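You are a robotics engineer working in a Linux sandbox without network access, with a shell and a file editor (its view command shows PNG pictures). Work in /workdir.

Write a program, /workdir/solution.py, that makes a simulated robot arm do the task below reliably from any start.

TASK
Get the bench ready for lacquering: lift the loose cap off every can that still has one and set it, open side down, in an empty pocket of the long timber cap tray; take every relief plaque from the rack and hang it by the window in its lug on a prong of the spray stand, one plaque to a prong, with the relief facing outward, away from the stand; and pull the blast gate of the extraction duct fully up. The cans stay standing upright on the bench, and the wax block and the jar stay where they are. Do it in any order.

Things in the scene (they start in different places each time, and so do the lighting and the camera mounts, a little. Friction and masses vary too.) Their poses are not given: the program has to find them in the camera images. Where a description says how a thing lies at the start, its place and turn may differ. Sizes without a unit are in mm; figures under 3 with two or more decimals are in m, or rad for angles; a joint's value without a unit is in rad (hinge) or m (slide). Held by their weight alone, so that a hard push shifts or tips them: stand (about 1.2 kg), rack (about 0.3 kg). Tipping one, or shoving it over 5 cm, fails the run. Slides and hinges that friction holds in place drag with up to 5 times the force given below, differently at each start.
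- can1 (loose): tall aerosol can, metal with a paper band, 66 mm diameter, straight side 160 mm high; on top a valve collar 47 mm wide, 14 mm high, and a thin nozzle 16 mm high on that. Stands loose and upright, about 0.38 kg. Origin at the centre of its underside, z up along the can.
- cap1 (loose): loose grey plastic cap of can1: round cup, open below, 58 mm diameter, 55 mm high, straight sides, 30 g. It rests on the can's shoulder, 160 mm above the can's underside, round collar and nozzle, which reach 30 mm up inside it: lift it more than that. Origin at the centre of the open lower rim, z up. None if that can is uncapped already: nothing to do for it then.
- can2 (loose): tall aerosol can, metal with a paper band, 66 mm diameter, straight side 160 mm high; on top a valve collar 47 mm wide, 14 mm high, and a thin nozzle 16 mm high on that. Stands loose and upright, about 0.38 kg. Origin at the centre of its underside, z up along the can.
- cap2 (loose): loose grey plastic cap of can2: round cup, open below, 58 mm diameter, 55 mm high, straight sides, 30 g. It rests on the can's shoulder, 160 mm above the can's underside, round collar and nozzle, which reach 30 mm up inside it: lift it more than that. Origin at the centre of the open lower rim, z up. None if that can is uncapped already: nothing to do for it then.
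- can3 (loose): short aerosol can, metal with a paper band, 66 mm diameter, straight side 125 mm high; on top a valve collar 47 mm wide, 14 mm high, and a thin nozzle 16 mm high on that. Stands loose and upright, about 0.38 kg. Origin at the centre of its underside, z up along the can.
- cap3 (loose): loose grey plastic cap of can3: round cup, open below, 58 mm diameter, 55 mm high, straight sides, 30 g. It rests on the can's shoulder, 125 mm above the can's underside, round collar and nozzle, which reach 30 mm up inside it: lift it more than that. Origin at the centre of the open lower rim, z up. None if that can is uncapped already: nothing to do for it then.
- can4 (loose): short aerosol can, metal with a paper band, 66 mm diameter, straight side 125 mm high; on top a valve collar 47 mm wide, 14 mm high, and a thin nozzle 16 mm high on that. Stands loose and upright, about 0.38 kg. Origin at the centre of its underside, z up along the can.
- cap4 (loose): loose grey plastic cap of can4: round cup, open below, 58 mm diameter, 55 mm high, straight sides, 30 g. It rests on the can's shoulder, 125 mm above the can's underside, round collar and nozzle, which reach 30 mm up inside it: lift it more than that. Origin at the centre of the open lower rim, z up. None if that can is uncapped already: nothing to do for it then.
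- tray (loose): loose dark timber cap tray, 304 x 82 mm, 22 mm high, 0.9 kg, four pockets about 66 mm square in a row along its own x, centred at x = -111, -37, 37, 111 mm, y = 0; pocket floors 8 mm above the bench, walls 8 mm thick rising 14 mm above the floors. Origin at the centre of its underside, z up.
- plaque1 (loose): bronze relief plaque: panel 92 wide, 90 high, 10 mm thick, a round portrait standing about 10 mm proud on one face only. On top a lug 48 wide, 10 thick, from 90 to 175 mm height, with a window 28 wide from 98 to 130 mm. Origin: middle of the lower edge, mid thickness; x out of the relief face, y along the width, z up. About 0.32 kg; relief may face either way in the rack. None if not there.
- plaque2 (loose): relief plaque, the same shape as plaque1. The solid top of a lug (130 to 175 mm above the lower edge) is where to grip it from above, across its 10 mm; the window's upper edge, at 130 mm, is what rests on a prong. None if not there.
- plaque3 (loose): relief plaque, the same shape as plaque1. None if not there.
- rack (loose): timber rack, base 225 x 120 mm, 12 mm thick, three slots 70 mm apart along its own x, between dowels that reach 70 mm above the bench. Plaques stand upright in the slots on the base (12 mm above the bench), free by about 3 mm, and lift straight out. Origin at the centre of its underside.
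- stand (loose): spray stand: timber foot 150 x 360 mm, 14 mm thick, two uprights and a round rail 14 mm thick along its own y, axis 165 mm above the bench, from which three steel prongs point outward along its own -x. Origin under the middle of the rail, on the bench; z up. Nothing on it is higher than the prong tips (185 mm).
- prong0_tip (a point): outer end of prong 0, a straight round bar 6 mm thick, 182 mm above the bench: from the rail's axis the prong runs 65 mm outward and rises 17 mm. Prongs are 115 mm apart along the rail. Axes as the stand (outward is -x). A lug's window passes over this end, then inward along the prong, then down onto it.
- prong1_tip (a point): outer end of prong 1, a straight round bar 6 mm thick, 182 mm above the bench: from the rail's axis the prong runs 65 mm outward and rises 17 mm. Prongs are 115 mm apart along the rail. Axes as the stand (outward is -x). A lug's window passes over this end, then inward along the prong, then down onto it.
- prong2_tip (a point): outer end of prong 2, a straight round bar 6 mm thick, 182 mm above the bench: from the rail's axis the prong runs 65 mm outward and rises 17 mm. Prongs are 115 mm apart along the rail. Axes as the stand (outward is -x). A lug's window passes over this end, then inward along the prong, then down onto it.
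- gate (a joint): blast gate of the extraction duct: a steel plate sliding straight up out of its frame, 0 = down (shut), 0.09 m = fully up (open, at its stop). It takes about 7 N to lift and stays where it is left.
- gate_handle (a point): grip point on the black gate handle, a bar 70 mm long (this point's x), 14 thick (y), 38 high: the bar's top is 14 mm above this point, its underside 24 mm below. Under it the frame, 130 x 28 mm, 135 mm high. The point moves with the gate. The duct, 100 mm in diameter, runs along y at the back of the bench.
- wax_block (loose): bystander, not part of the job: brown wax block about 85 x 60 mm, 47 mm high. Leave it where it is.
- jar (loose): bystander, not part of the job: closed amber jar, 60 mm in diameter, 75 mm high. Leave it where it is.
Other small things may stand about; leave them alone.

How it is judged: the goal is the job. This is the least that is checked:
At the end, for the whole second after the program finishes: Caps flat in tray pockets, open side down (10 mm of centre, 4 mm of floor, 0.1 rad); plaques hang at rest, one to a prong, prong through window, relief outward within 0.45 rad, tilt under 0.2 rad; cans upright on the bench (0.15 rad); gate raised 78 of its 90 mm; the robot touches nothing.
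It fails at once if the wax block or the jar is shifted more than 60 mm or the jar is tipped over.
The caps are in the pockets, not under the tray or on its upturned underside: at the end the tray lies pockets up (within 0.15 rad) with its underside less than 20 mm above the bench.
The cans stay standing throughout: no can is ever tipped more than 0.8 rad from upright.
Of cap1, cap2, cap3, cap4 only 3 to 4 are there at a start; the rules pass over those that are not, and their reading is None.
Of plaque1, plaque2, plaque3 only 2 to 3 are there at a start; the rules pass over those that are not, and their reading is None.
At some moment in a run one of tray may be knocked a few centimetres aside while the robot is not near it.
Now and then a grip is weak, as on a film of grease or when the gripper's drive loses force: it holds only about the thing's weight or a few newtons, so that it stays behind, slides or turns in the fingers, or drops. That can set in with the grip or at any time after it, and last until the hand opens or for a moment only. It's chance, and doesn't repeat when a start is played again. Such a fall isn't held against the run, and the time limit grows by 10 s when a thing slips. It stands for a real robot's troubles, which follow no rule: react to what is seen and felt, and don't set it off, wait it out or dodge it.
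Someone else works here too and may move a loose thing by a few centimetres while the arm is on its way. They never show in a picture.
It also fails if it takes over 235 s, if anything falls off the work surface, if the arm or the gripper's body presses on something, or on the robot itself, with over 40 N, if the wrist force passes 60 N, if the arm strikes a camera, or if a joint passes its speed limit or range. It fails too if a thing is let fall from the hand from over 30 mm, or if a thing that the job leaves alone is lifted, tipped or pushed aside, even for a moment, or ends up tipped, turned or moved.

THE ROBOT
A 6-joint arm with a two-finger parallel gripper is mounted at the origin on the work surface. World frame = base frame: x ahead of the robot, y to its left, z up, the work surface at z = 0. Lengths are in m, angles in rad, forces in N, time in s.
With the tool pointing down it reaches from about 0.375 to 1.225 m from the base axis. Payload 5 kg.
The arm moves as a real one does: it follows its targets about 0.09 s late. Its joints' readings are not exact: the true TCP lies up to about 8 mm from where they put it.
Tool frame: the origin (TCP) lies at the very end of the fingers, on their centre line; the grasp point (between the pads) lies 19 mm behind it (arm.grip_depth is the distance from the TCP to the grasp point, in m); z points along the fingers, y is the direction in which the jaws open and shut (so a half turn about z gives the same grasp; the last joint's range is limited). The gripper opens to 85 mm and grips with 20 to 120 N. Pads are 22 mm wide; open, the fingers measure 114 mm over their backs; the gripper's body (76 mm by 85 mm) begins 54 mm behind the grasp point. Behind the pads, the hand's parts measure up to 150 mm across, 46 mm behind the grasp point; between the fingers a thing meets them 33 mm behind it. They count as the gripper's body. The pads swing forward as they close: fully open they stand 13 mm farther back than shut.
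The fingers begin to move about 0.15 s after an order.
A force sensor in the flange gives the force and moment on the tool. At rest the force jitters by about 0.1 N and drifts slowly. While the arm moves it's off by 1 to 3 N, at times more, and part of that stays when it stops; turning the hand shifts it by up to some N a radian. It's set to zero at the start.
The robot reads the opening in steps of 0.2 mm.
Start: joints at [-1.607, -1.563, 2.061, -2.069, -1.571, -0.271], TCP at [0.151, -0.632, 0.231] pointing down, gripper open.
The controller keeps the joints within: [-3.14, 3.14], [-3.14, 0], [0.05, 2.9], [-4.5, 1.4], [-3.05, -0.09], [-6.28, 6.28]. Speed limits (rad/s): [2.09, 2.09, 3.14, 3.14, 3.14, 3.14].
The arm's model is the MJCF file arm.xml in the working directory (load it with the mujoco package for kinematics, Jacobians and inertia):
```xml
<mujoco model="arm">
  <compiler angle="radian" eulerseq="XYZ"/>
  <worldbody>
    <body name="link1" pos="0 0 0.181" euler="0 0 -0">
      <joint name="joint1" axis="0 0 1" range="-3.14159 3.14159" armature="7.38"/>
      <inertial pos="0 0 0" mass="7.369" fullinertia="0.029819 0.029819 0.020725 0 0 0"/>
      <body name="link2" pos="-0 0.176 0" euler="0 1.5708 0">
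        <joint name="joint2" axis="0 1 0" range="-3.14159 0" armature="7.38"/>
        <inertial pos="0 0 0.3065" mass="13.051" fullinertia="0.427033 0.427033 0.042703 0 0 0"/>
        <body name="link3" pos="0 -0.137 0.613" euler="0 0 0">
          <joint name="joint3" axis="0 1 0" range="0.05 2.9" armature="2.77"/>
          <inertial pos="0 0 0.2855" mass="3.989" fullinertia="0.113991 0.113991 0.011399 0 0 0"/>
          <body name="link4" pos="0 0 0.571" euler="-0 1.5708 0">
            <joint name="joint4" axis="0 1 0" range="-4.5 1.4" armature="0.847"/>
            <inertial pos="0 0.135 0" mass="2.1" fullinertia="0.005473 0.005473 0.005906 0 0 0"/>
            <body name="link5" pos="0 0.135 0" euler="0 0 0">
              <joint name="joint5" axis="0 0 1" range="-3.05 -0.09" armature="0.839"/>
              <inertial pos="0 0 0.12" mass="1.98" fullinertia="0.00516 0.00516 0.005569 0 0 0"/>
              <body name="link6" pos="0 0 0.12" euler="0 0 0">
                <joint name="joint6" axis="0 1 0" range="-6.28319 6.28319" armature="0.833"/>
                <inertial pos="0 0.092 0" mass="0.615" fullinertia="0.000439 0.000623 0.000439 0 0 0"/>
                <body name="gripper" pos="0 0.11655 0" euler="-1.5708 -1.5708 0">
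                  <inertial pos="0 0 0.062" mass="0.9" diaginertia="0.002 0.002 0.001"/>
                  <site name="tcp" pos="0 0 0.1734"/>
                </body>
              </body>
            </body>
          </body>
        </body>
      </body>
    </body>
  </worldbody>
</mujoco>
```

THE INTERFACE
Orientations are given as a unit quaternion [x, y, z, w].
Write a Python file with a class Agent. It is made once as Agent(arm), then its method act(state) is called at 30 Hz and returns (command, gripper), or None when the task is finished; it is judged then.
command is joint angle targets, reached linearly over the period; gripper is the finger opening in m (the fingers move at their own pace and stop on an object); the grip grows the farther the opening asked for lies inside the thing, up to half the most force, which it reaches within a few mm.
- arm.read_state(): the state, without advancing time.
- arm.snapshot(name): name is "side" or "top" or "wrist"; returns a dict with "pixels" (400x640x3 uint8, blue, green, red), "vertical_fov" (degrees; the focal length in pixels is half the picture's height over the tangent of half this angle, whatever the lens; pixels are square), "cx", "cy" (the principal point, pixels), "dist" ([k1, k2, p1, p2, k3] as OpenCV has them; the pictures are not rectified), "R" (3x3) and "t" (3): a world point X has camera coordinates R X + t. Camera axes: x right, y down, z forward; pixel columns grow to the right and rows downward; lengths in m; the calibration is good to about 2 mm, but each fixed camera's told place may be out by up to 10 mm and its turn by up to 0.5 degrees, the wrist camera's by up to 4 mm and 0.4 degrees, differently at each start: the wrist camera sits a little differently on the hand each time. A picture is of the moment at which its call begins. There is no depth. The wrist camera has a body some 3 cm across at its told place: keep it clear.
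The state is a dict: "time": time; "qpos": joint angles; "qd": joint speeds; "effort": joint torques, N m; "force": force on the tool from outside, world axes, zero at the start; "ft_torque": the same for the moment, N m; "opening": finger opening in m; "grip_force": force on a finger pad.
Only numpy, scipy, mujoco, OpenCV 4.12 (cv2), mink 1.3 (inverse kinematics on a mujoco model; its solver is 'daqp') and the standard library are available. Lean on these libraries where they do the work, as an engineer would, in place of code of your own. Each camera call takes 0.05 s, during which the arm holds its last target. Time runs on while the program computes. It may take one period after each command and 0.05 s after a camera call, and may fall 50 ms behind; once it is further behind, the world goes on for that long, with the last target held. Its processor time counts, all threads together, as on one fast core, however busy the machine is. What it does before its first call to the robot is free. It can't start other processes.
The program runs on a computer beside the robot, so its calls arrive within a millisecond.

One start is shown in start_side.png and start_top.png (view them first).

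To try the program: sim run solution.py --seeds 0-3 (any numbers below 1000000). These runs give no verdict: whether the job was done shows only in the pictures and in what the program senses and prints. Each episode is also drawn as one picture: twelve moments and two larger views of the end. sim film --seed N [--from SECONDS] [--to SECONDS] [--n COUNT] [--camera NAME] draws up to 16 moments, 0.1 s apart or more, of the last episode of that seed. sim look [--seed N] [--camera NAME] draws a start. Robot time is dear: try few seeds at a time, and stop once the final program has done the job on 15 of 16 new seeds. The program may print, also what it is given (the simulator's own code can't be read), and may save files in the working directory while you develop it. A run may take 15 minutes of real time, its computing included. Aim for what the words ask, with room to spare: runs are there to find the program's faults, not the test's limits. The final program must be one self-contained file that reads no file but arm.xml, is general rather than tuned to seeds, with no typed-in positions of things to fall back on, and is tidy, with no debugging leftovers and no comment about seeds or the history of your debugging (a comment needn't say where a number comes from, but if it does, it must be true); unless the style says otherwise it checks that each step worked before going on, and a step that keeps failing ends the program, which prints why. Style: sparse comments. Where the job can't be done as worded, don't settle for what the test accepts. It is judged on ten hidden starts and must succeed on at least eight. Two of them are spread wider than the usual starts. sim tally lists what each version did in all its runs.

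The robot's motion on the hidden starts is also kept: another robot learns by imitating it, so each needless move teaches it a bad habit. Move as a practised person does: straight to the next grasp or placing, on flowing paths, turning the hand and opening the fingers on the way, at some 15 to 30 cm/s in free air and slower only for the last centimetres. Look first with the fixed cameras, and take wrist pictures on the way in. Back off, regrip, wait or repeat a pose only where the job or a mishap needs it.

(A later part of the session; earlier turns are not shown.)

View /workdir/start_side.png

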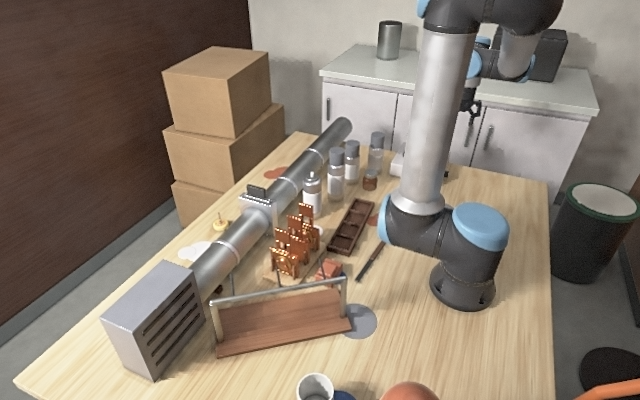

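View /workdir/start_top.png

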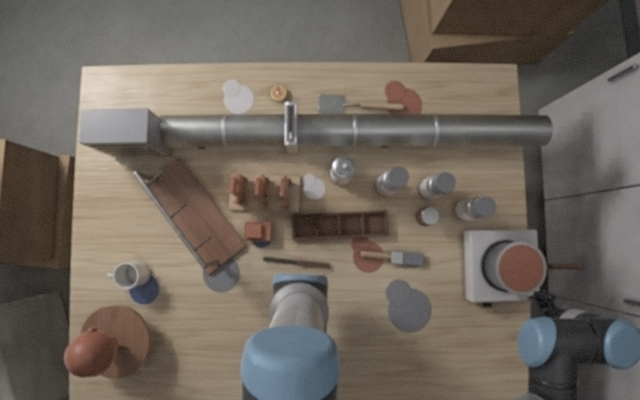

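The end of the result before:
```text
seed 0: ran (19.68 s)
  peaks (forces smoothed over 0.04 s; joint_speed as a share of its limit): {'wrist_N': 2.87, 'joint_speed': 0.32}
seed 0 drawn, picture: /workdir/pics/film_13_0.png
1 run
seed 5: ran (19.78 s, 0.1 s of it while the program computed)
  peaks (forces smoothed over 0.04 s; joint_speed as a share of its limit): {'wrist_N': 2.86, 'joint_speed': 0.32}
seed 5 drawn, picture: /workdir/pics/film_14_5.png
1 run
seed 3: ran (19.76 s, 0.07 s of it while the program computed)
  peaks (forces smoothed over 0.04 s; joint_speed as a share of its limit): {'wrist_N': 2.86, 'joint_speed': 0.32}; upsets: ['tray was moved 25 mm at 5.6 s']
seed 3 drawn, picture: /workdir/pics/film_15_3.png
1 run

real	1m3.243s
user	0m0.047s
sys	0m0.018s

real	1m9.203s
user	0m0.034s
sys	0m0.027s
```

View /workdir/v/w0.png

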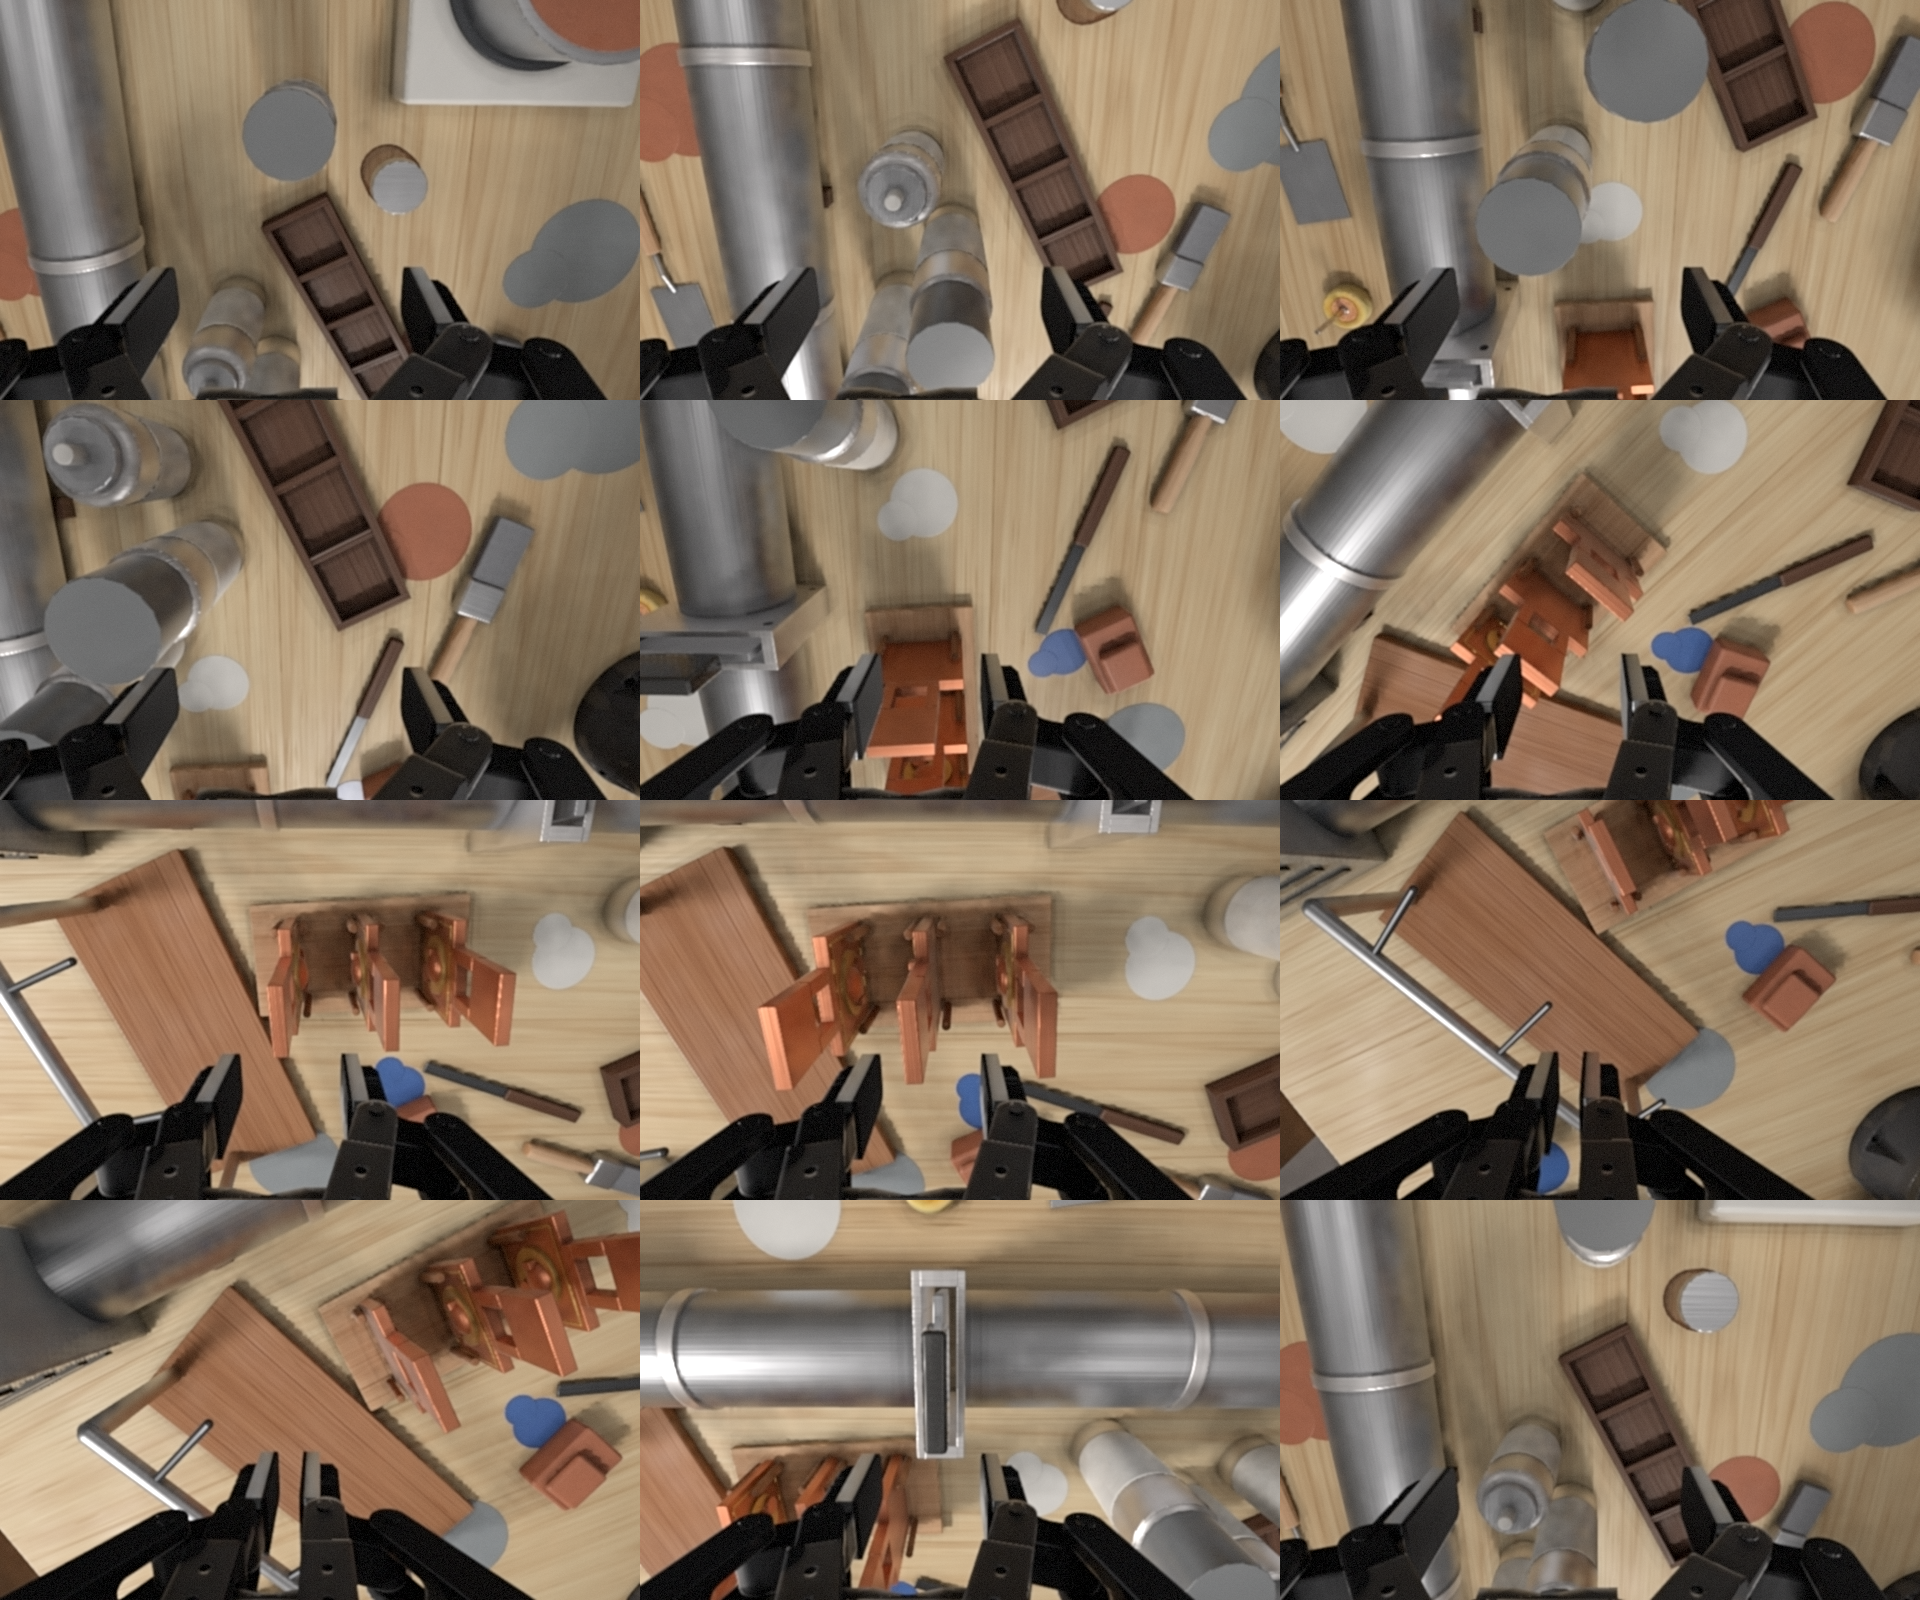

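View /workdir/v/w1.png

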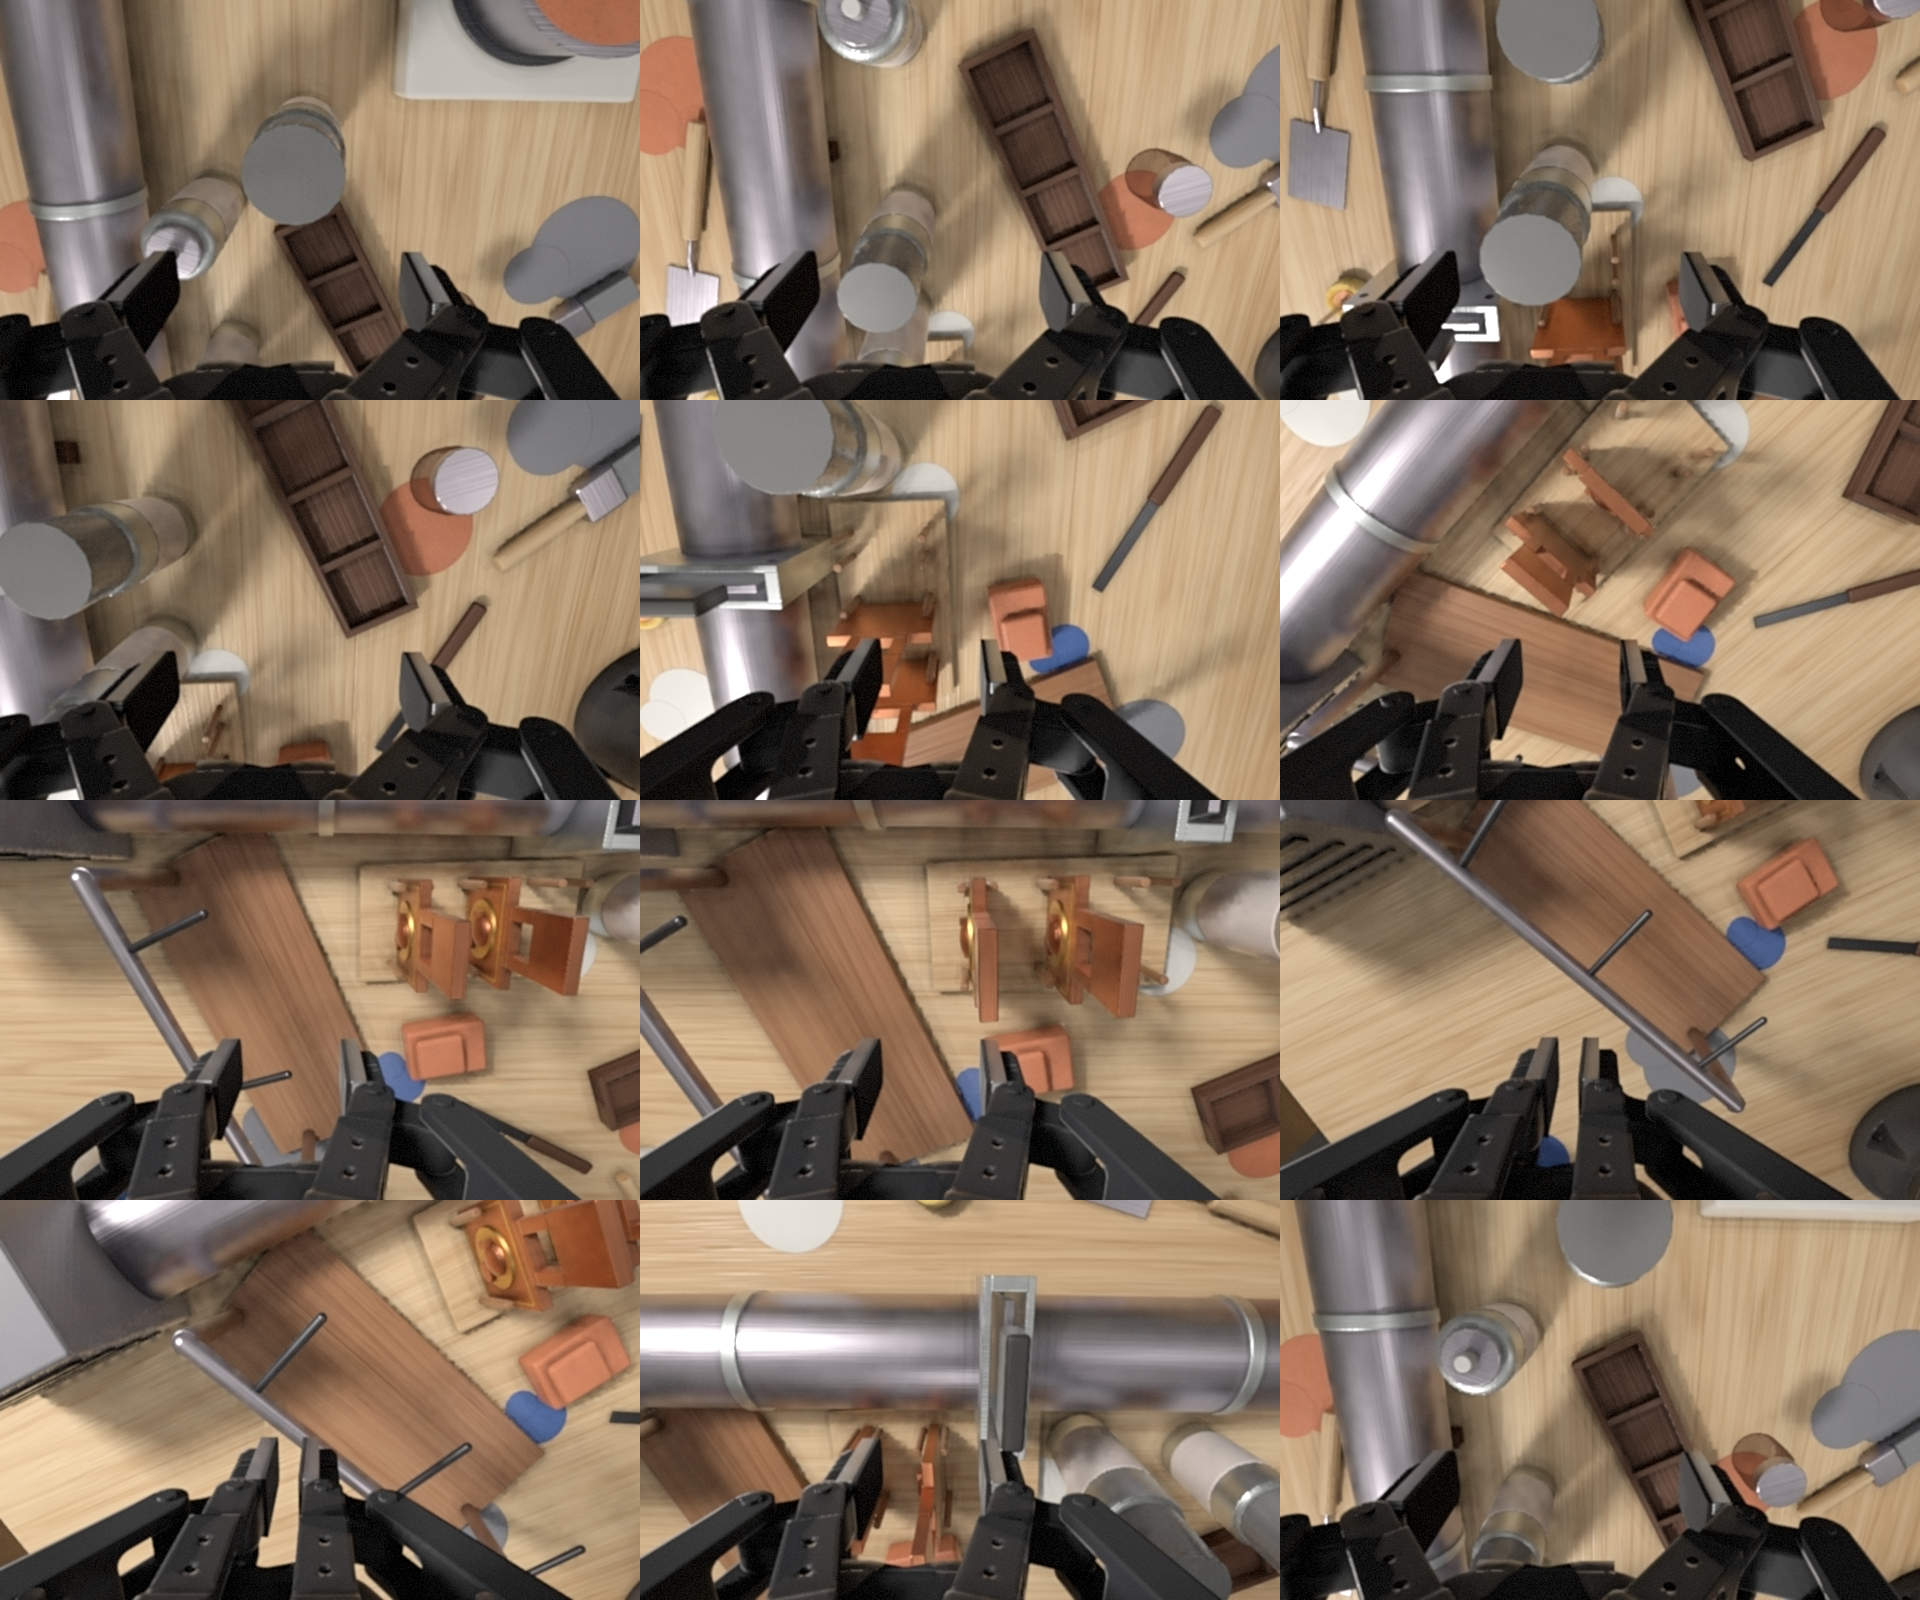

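```bash
cd /workdir; cat > t4.py <<'E'
import pickle,cv2,numpy as np,sys,mujoco
np.set_printoptions(precision=4,suppress=True,linewidth=200)
m=mujoco.MjModel.from_xml_path('arm.xml');d=mujoco.MjData(m)
def fk(q):
  d.qpos[:]=q;mujoco.mj_kinematics(m,d);return d.site_xpos[0].copy(),d.site_xmat[0].reshape(3,3).copy()
L,S=pickle.load(open(f'data/v0.pkl','rb'))
for st,q in S[20:130:3]: print(round(st['time'],3),(fk(q)[0]-fk(st['qpos'])[0])*1000,st['force'].round(1),st['ft_torque'].round(3),st['opening'])
for t,n,st,c in L:
  if n=='wrist':
    p,R=fk(st['qpos']);print(t,R.T@(-c['R'].T@c['t']-p),st['opening'],st['force'].round(1))
D=[pickle.load(open(f'data/s{i}.pkl','rb')) for i in range(12)]
t=[cv2.resize((255*(s['wrist']['pixels'][235:335,130:470]/255.)**.6).astype('u1'),None,fx=2.5,fy=2.5,interpolation=cv2.INTER_CUBIC) for s in D]
cv2.imwrite('v/a.png',np.vstack([np.hstack(t[2*r:2*r+2]) for r in range(6)]))
E
python t4.py
```

View /workdir/v/a.png

View /workdir/pics/film_15_3.png

View /workdir/v/w2.png

```text
0.817 [1.5836 1.1907 5.5857] [-1.3  0.1  0.9] [ 0.036 -0.025 -0.015] 0.085045
0.917 [0.2127 0.3678 0.5588] [-0.1  0.  -0.3] [ 0.007 -0.007  0.01 ] 0.085045
1.017 [ 0.0029  0.1089 -0.1002] [-0.  -0.2 -0.8] [ 0.007 -0.011 -0.01 ] 0.085045
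1.117 [ 0.2876  0.1424 -0.0463] [-0.1  0.2 -0.7] [ 0.001  0.016 -0.001] 0.085045
1.217 [ 4.0892  1.9179 -0.28  ] [-0.1 -0.  -0.9] [-0.035  0.09   0.005] 0.085045
1.317 [ 9.3278  4.3957 -0.6325] [-2.2 -0.2 -0.6] [-0.053  0.127  0.013] 0.085045
1.417 [14.1418  6.6453 -0.9245] [-1.7  0.2 -1.2] [-0.031  0.106  0.02 ] 0.085045
1.517 [18.2718  8.6029 -1.2117] [-0.6  0.8 -0.2] [-0.04   0.087  0.007] 0.085045
1.617 [21.7043 10.2245 -1.4227] [-1.   0.5  0.6] [-0.04   0.071 -0.005] 0.085045
1.717 [24.4341 11.5255 -1.6453] [ 0.2  1.5 -0.5] [-0.02   0.046  0.006] 0.085045
1.817 [26.5024 12.5178 -1.7721] [-0.6  0.2 -1.3] [-0.018  0.024  0.006] 0.085045
1.917 [27.8731 13.1733 -1.882 ] [ 1.2 -0.2  0.4] [-0.004  0.026  0.006] 0.085045
2.017 [28.5402 13.5015 -1.9419] [-0.2 -0.3  0.1] [0.001 0.028 0.005] 0.085045
2.167 [24.0696 11.2427 -1.5959] [-2.3 -0.8 -0.7] [-0.114  0.242  0.   ] 0.085045
2.267 [27.451  12.9914 -1.8793] [-0.6  0.4  0.9] [-0.025  0.053  0.013] 0.085045
2.367 [26.5576 12.5661 -1.8085] [-0.5 -0.2 -1.1] [-0.011 -0.023  0.006] 0.085045
2.467 [24.5366 11.5905 -1.6797] [ 0.9  0.4 -0.1] [-0.    -0.068 -0.012] 0.085045
2.567 [21.8249 10.283  -1.4673] [ 1.3 -0.6  0.5] [ 0.03  -0.105 -0.013] 0.085045
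2.667 [18.4032  8.6544 -1.2411] [ 1.   0.1 -0.7] [ 0.04  -0.081  0.005] 0.085045
2.767 [14.3267  6.7092 -0.9512] [ 2.6  1.7 -1.5] [ 0.043 -0.1    0.008] 0.085045
2.867 [ 9.5295  4.448  -0.6292] [ 1.3 -1.   0.1] [ 0.023 -0.123  0.004] 0.085045
2.967 [ 4.0814  1.8854 -0.2592] [2.  0.4 0.6] [ 0.042 -0.15   0.007] 0.085045
3.067 [ 0.5855  0.2307 -0.0298] [ 2.   0.1 -0.5] [ 0.034 -0.144  0.005] 0.085045
3.167 [ 0.0189 -0.0149  0.0319] [ 1.2 -0.4 -1. ] [-0.008 -0.07  -0.008] 0.085045
3.267 [0.103  0.4424 0.0172] [ 1.7 -0.4 -0.5] [-0.004 -0.066  0.007] 0.085045
3.517 [1.7251 6.2421 0.0058] [ 1.1 -1.  -0.9] [-0.123 -0.038 -0.016] 0.085045
3.617 [ 3.8029 13.7235  0.0097] [ 0.4 -2.2 -1.6] [-0.167  0.001 -0.016] 0.085045
3.717 [ 5.4875 19.8375  0.0474] [ 0.5 -1.9 -0.6] [-0.131 -0.009  0.003] 0.085045
3.817 [ 6.6843 24.2154  0.0651] [ 2.9 -1.4 -0.2] [-0.116 -0.057 -0.008] 0.085045
3.917 [ 7.3565 26.868   0.0097] [ 1.5 -0.6 -1.7] [-0.051 -0.021  0.006] 0.085045
4.017 [ 7.5958 27.7673  0.0005] [0.4 0.9 0.5] [-0.012 -0.043  0.01 ] 0.085045
4.167 [ 6.7539 24.7199 -0.0641] [ 0.4 -3.5 -0.4] [-0.18  0.01 -0.  ] 0.085045
4.267 [ 6.6074 24.1793 -0.0073] [ 1.6 -1.7  0.1] [ 0.003 -0.046 -0.01 ] 0.085045
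4.367 [ 5.4667 19.9957 -0.0376] [ 0.1  0.2 -1.1] [ 0.07  -0.067 -0.002] 0.085045
4.467 [ 3.8144 13.9322 -0.0204] [ 1.5  1.1 -1.1] [ 0.096 -0.094 -0.011] 0.085045
4.567 [ 1.6893  6.1174 -0.0345] [ 2.1  0.6 -0.9] [ 0.121 -0.089 -0.004] 0.085045
4.667 [ 0.2527  0.8414 -0.05  ] [ 1.  -0.6 -0.9] [ 0.1   -0.067  0.001] 0.085045
start [ 0.074   0.0137 -0.1419] 0.085511 [-0.  -0.2  0.1]
mid [ 0.074   0.0137 -0.1419] 0.085045 [ 2.  -0.1  0. ]
stop [ 0.074   0.0137 -0.1419] 0.085045 [ 1.7 -0.4 -0.5]
mid [ 0.074   0.0137 -0.1419] 0.085045 [0.4 0.9 0.5]
stop [ 0.074   0.0137 -0.1419] 0.085045 [ 0.8 -0.7 -0.2]
mid [ 0.074   0.0137 -0.1419] 0.085045 [ 0.2 -0.9  0.7]
stop [ 0.074   0.0137 -0.1419] 0.085045 [ 1.3 -0.7 -0.3]
mid [ 0.074   0.0137 -0.1419] 0.085045 [2.1 0.3 0.4]
stop [ 0.074   0.0137 -0.1419] 0.085045 [ 2.   0.3 -0.4]
mid [ 0.074   0.0137 -0.1419] 0.040076 [ 1.2 -1.8 -1.5]
stop [ 0.074   0.0137 -0.1419] 0.040076 [ 1.2 -0.9 -0.5]
mid [ 0.074   0.0137 -0.1419] 0.040076 [-1.4  1.4 -0.3]
stop [ 0.074   0.0137 -0.1419] 0.040076 [-4.  -0.2  0.4]
mid [ 0.074   0.0137 -0.1419] 0.040076 [-5.7 -1.7 -2.2]
stop [ 0.074   0.0137 -0.1419] 0.040076 [-7.3 -4.2 -0.2]
mid [ 0.074   0.0137 -0.1419] 0.040076 [-8.2 -3.7 -0.4]
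stop [ 0.074   0.0137 -0.1419] 0.040076 [-7.9 -3.5  0. ]
mid [ 0.074   0.0137 -0.1419] 0.010019 [-7.  -2.1  2.2]
stop [ 0.074   0.0137 -0.1419] 0.010019 [-5.8 -1.7 -0.5]
mid [ 0.074   0.0137 -0.1419] 0.010019 [-7.  -2.3  1.8]
stop [ 0.074   0.0137 -0.1419] 0.010019 [-6.2 -1.1 -0.2]
mid [ 0.074   0.0137 -0.1419] 0.040076 [-6.7 -3.1  2.1]
stop [ 0.074   0.0137 -0.1419] 0.040076 [-7.2 -3.4  0.2]
```

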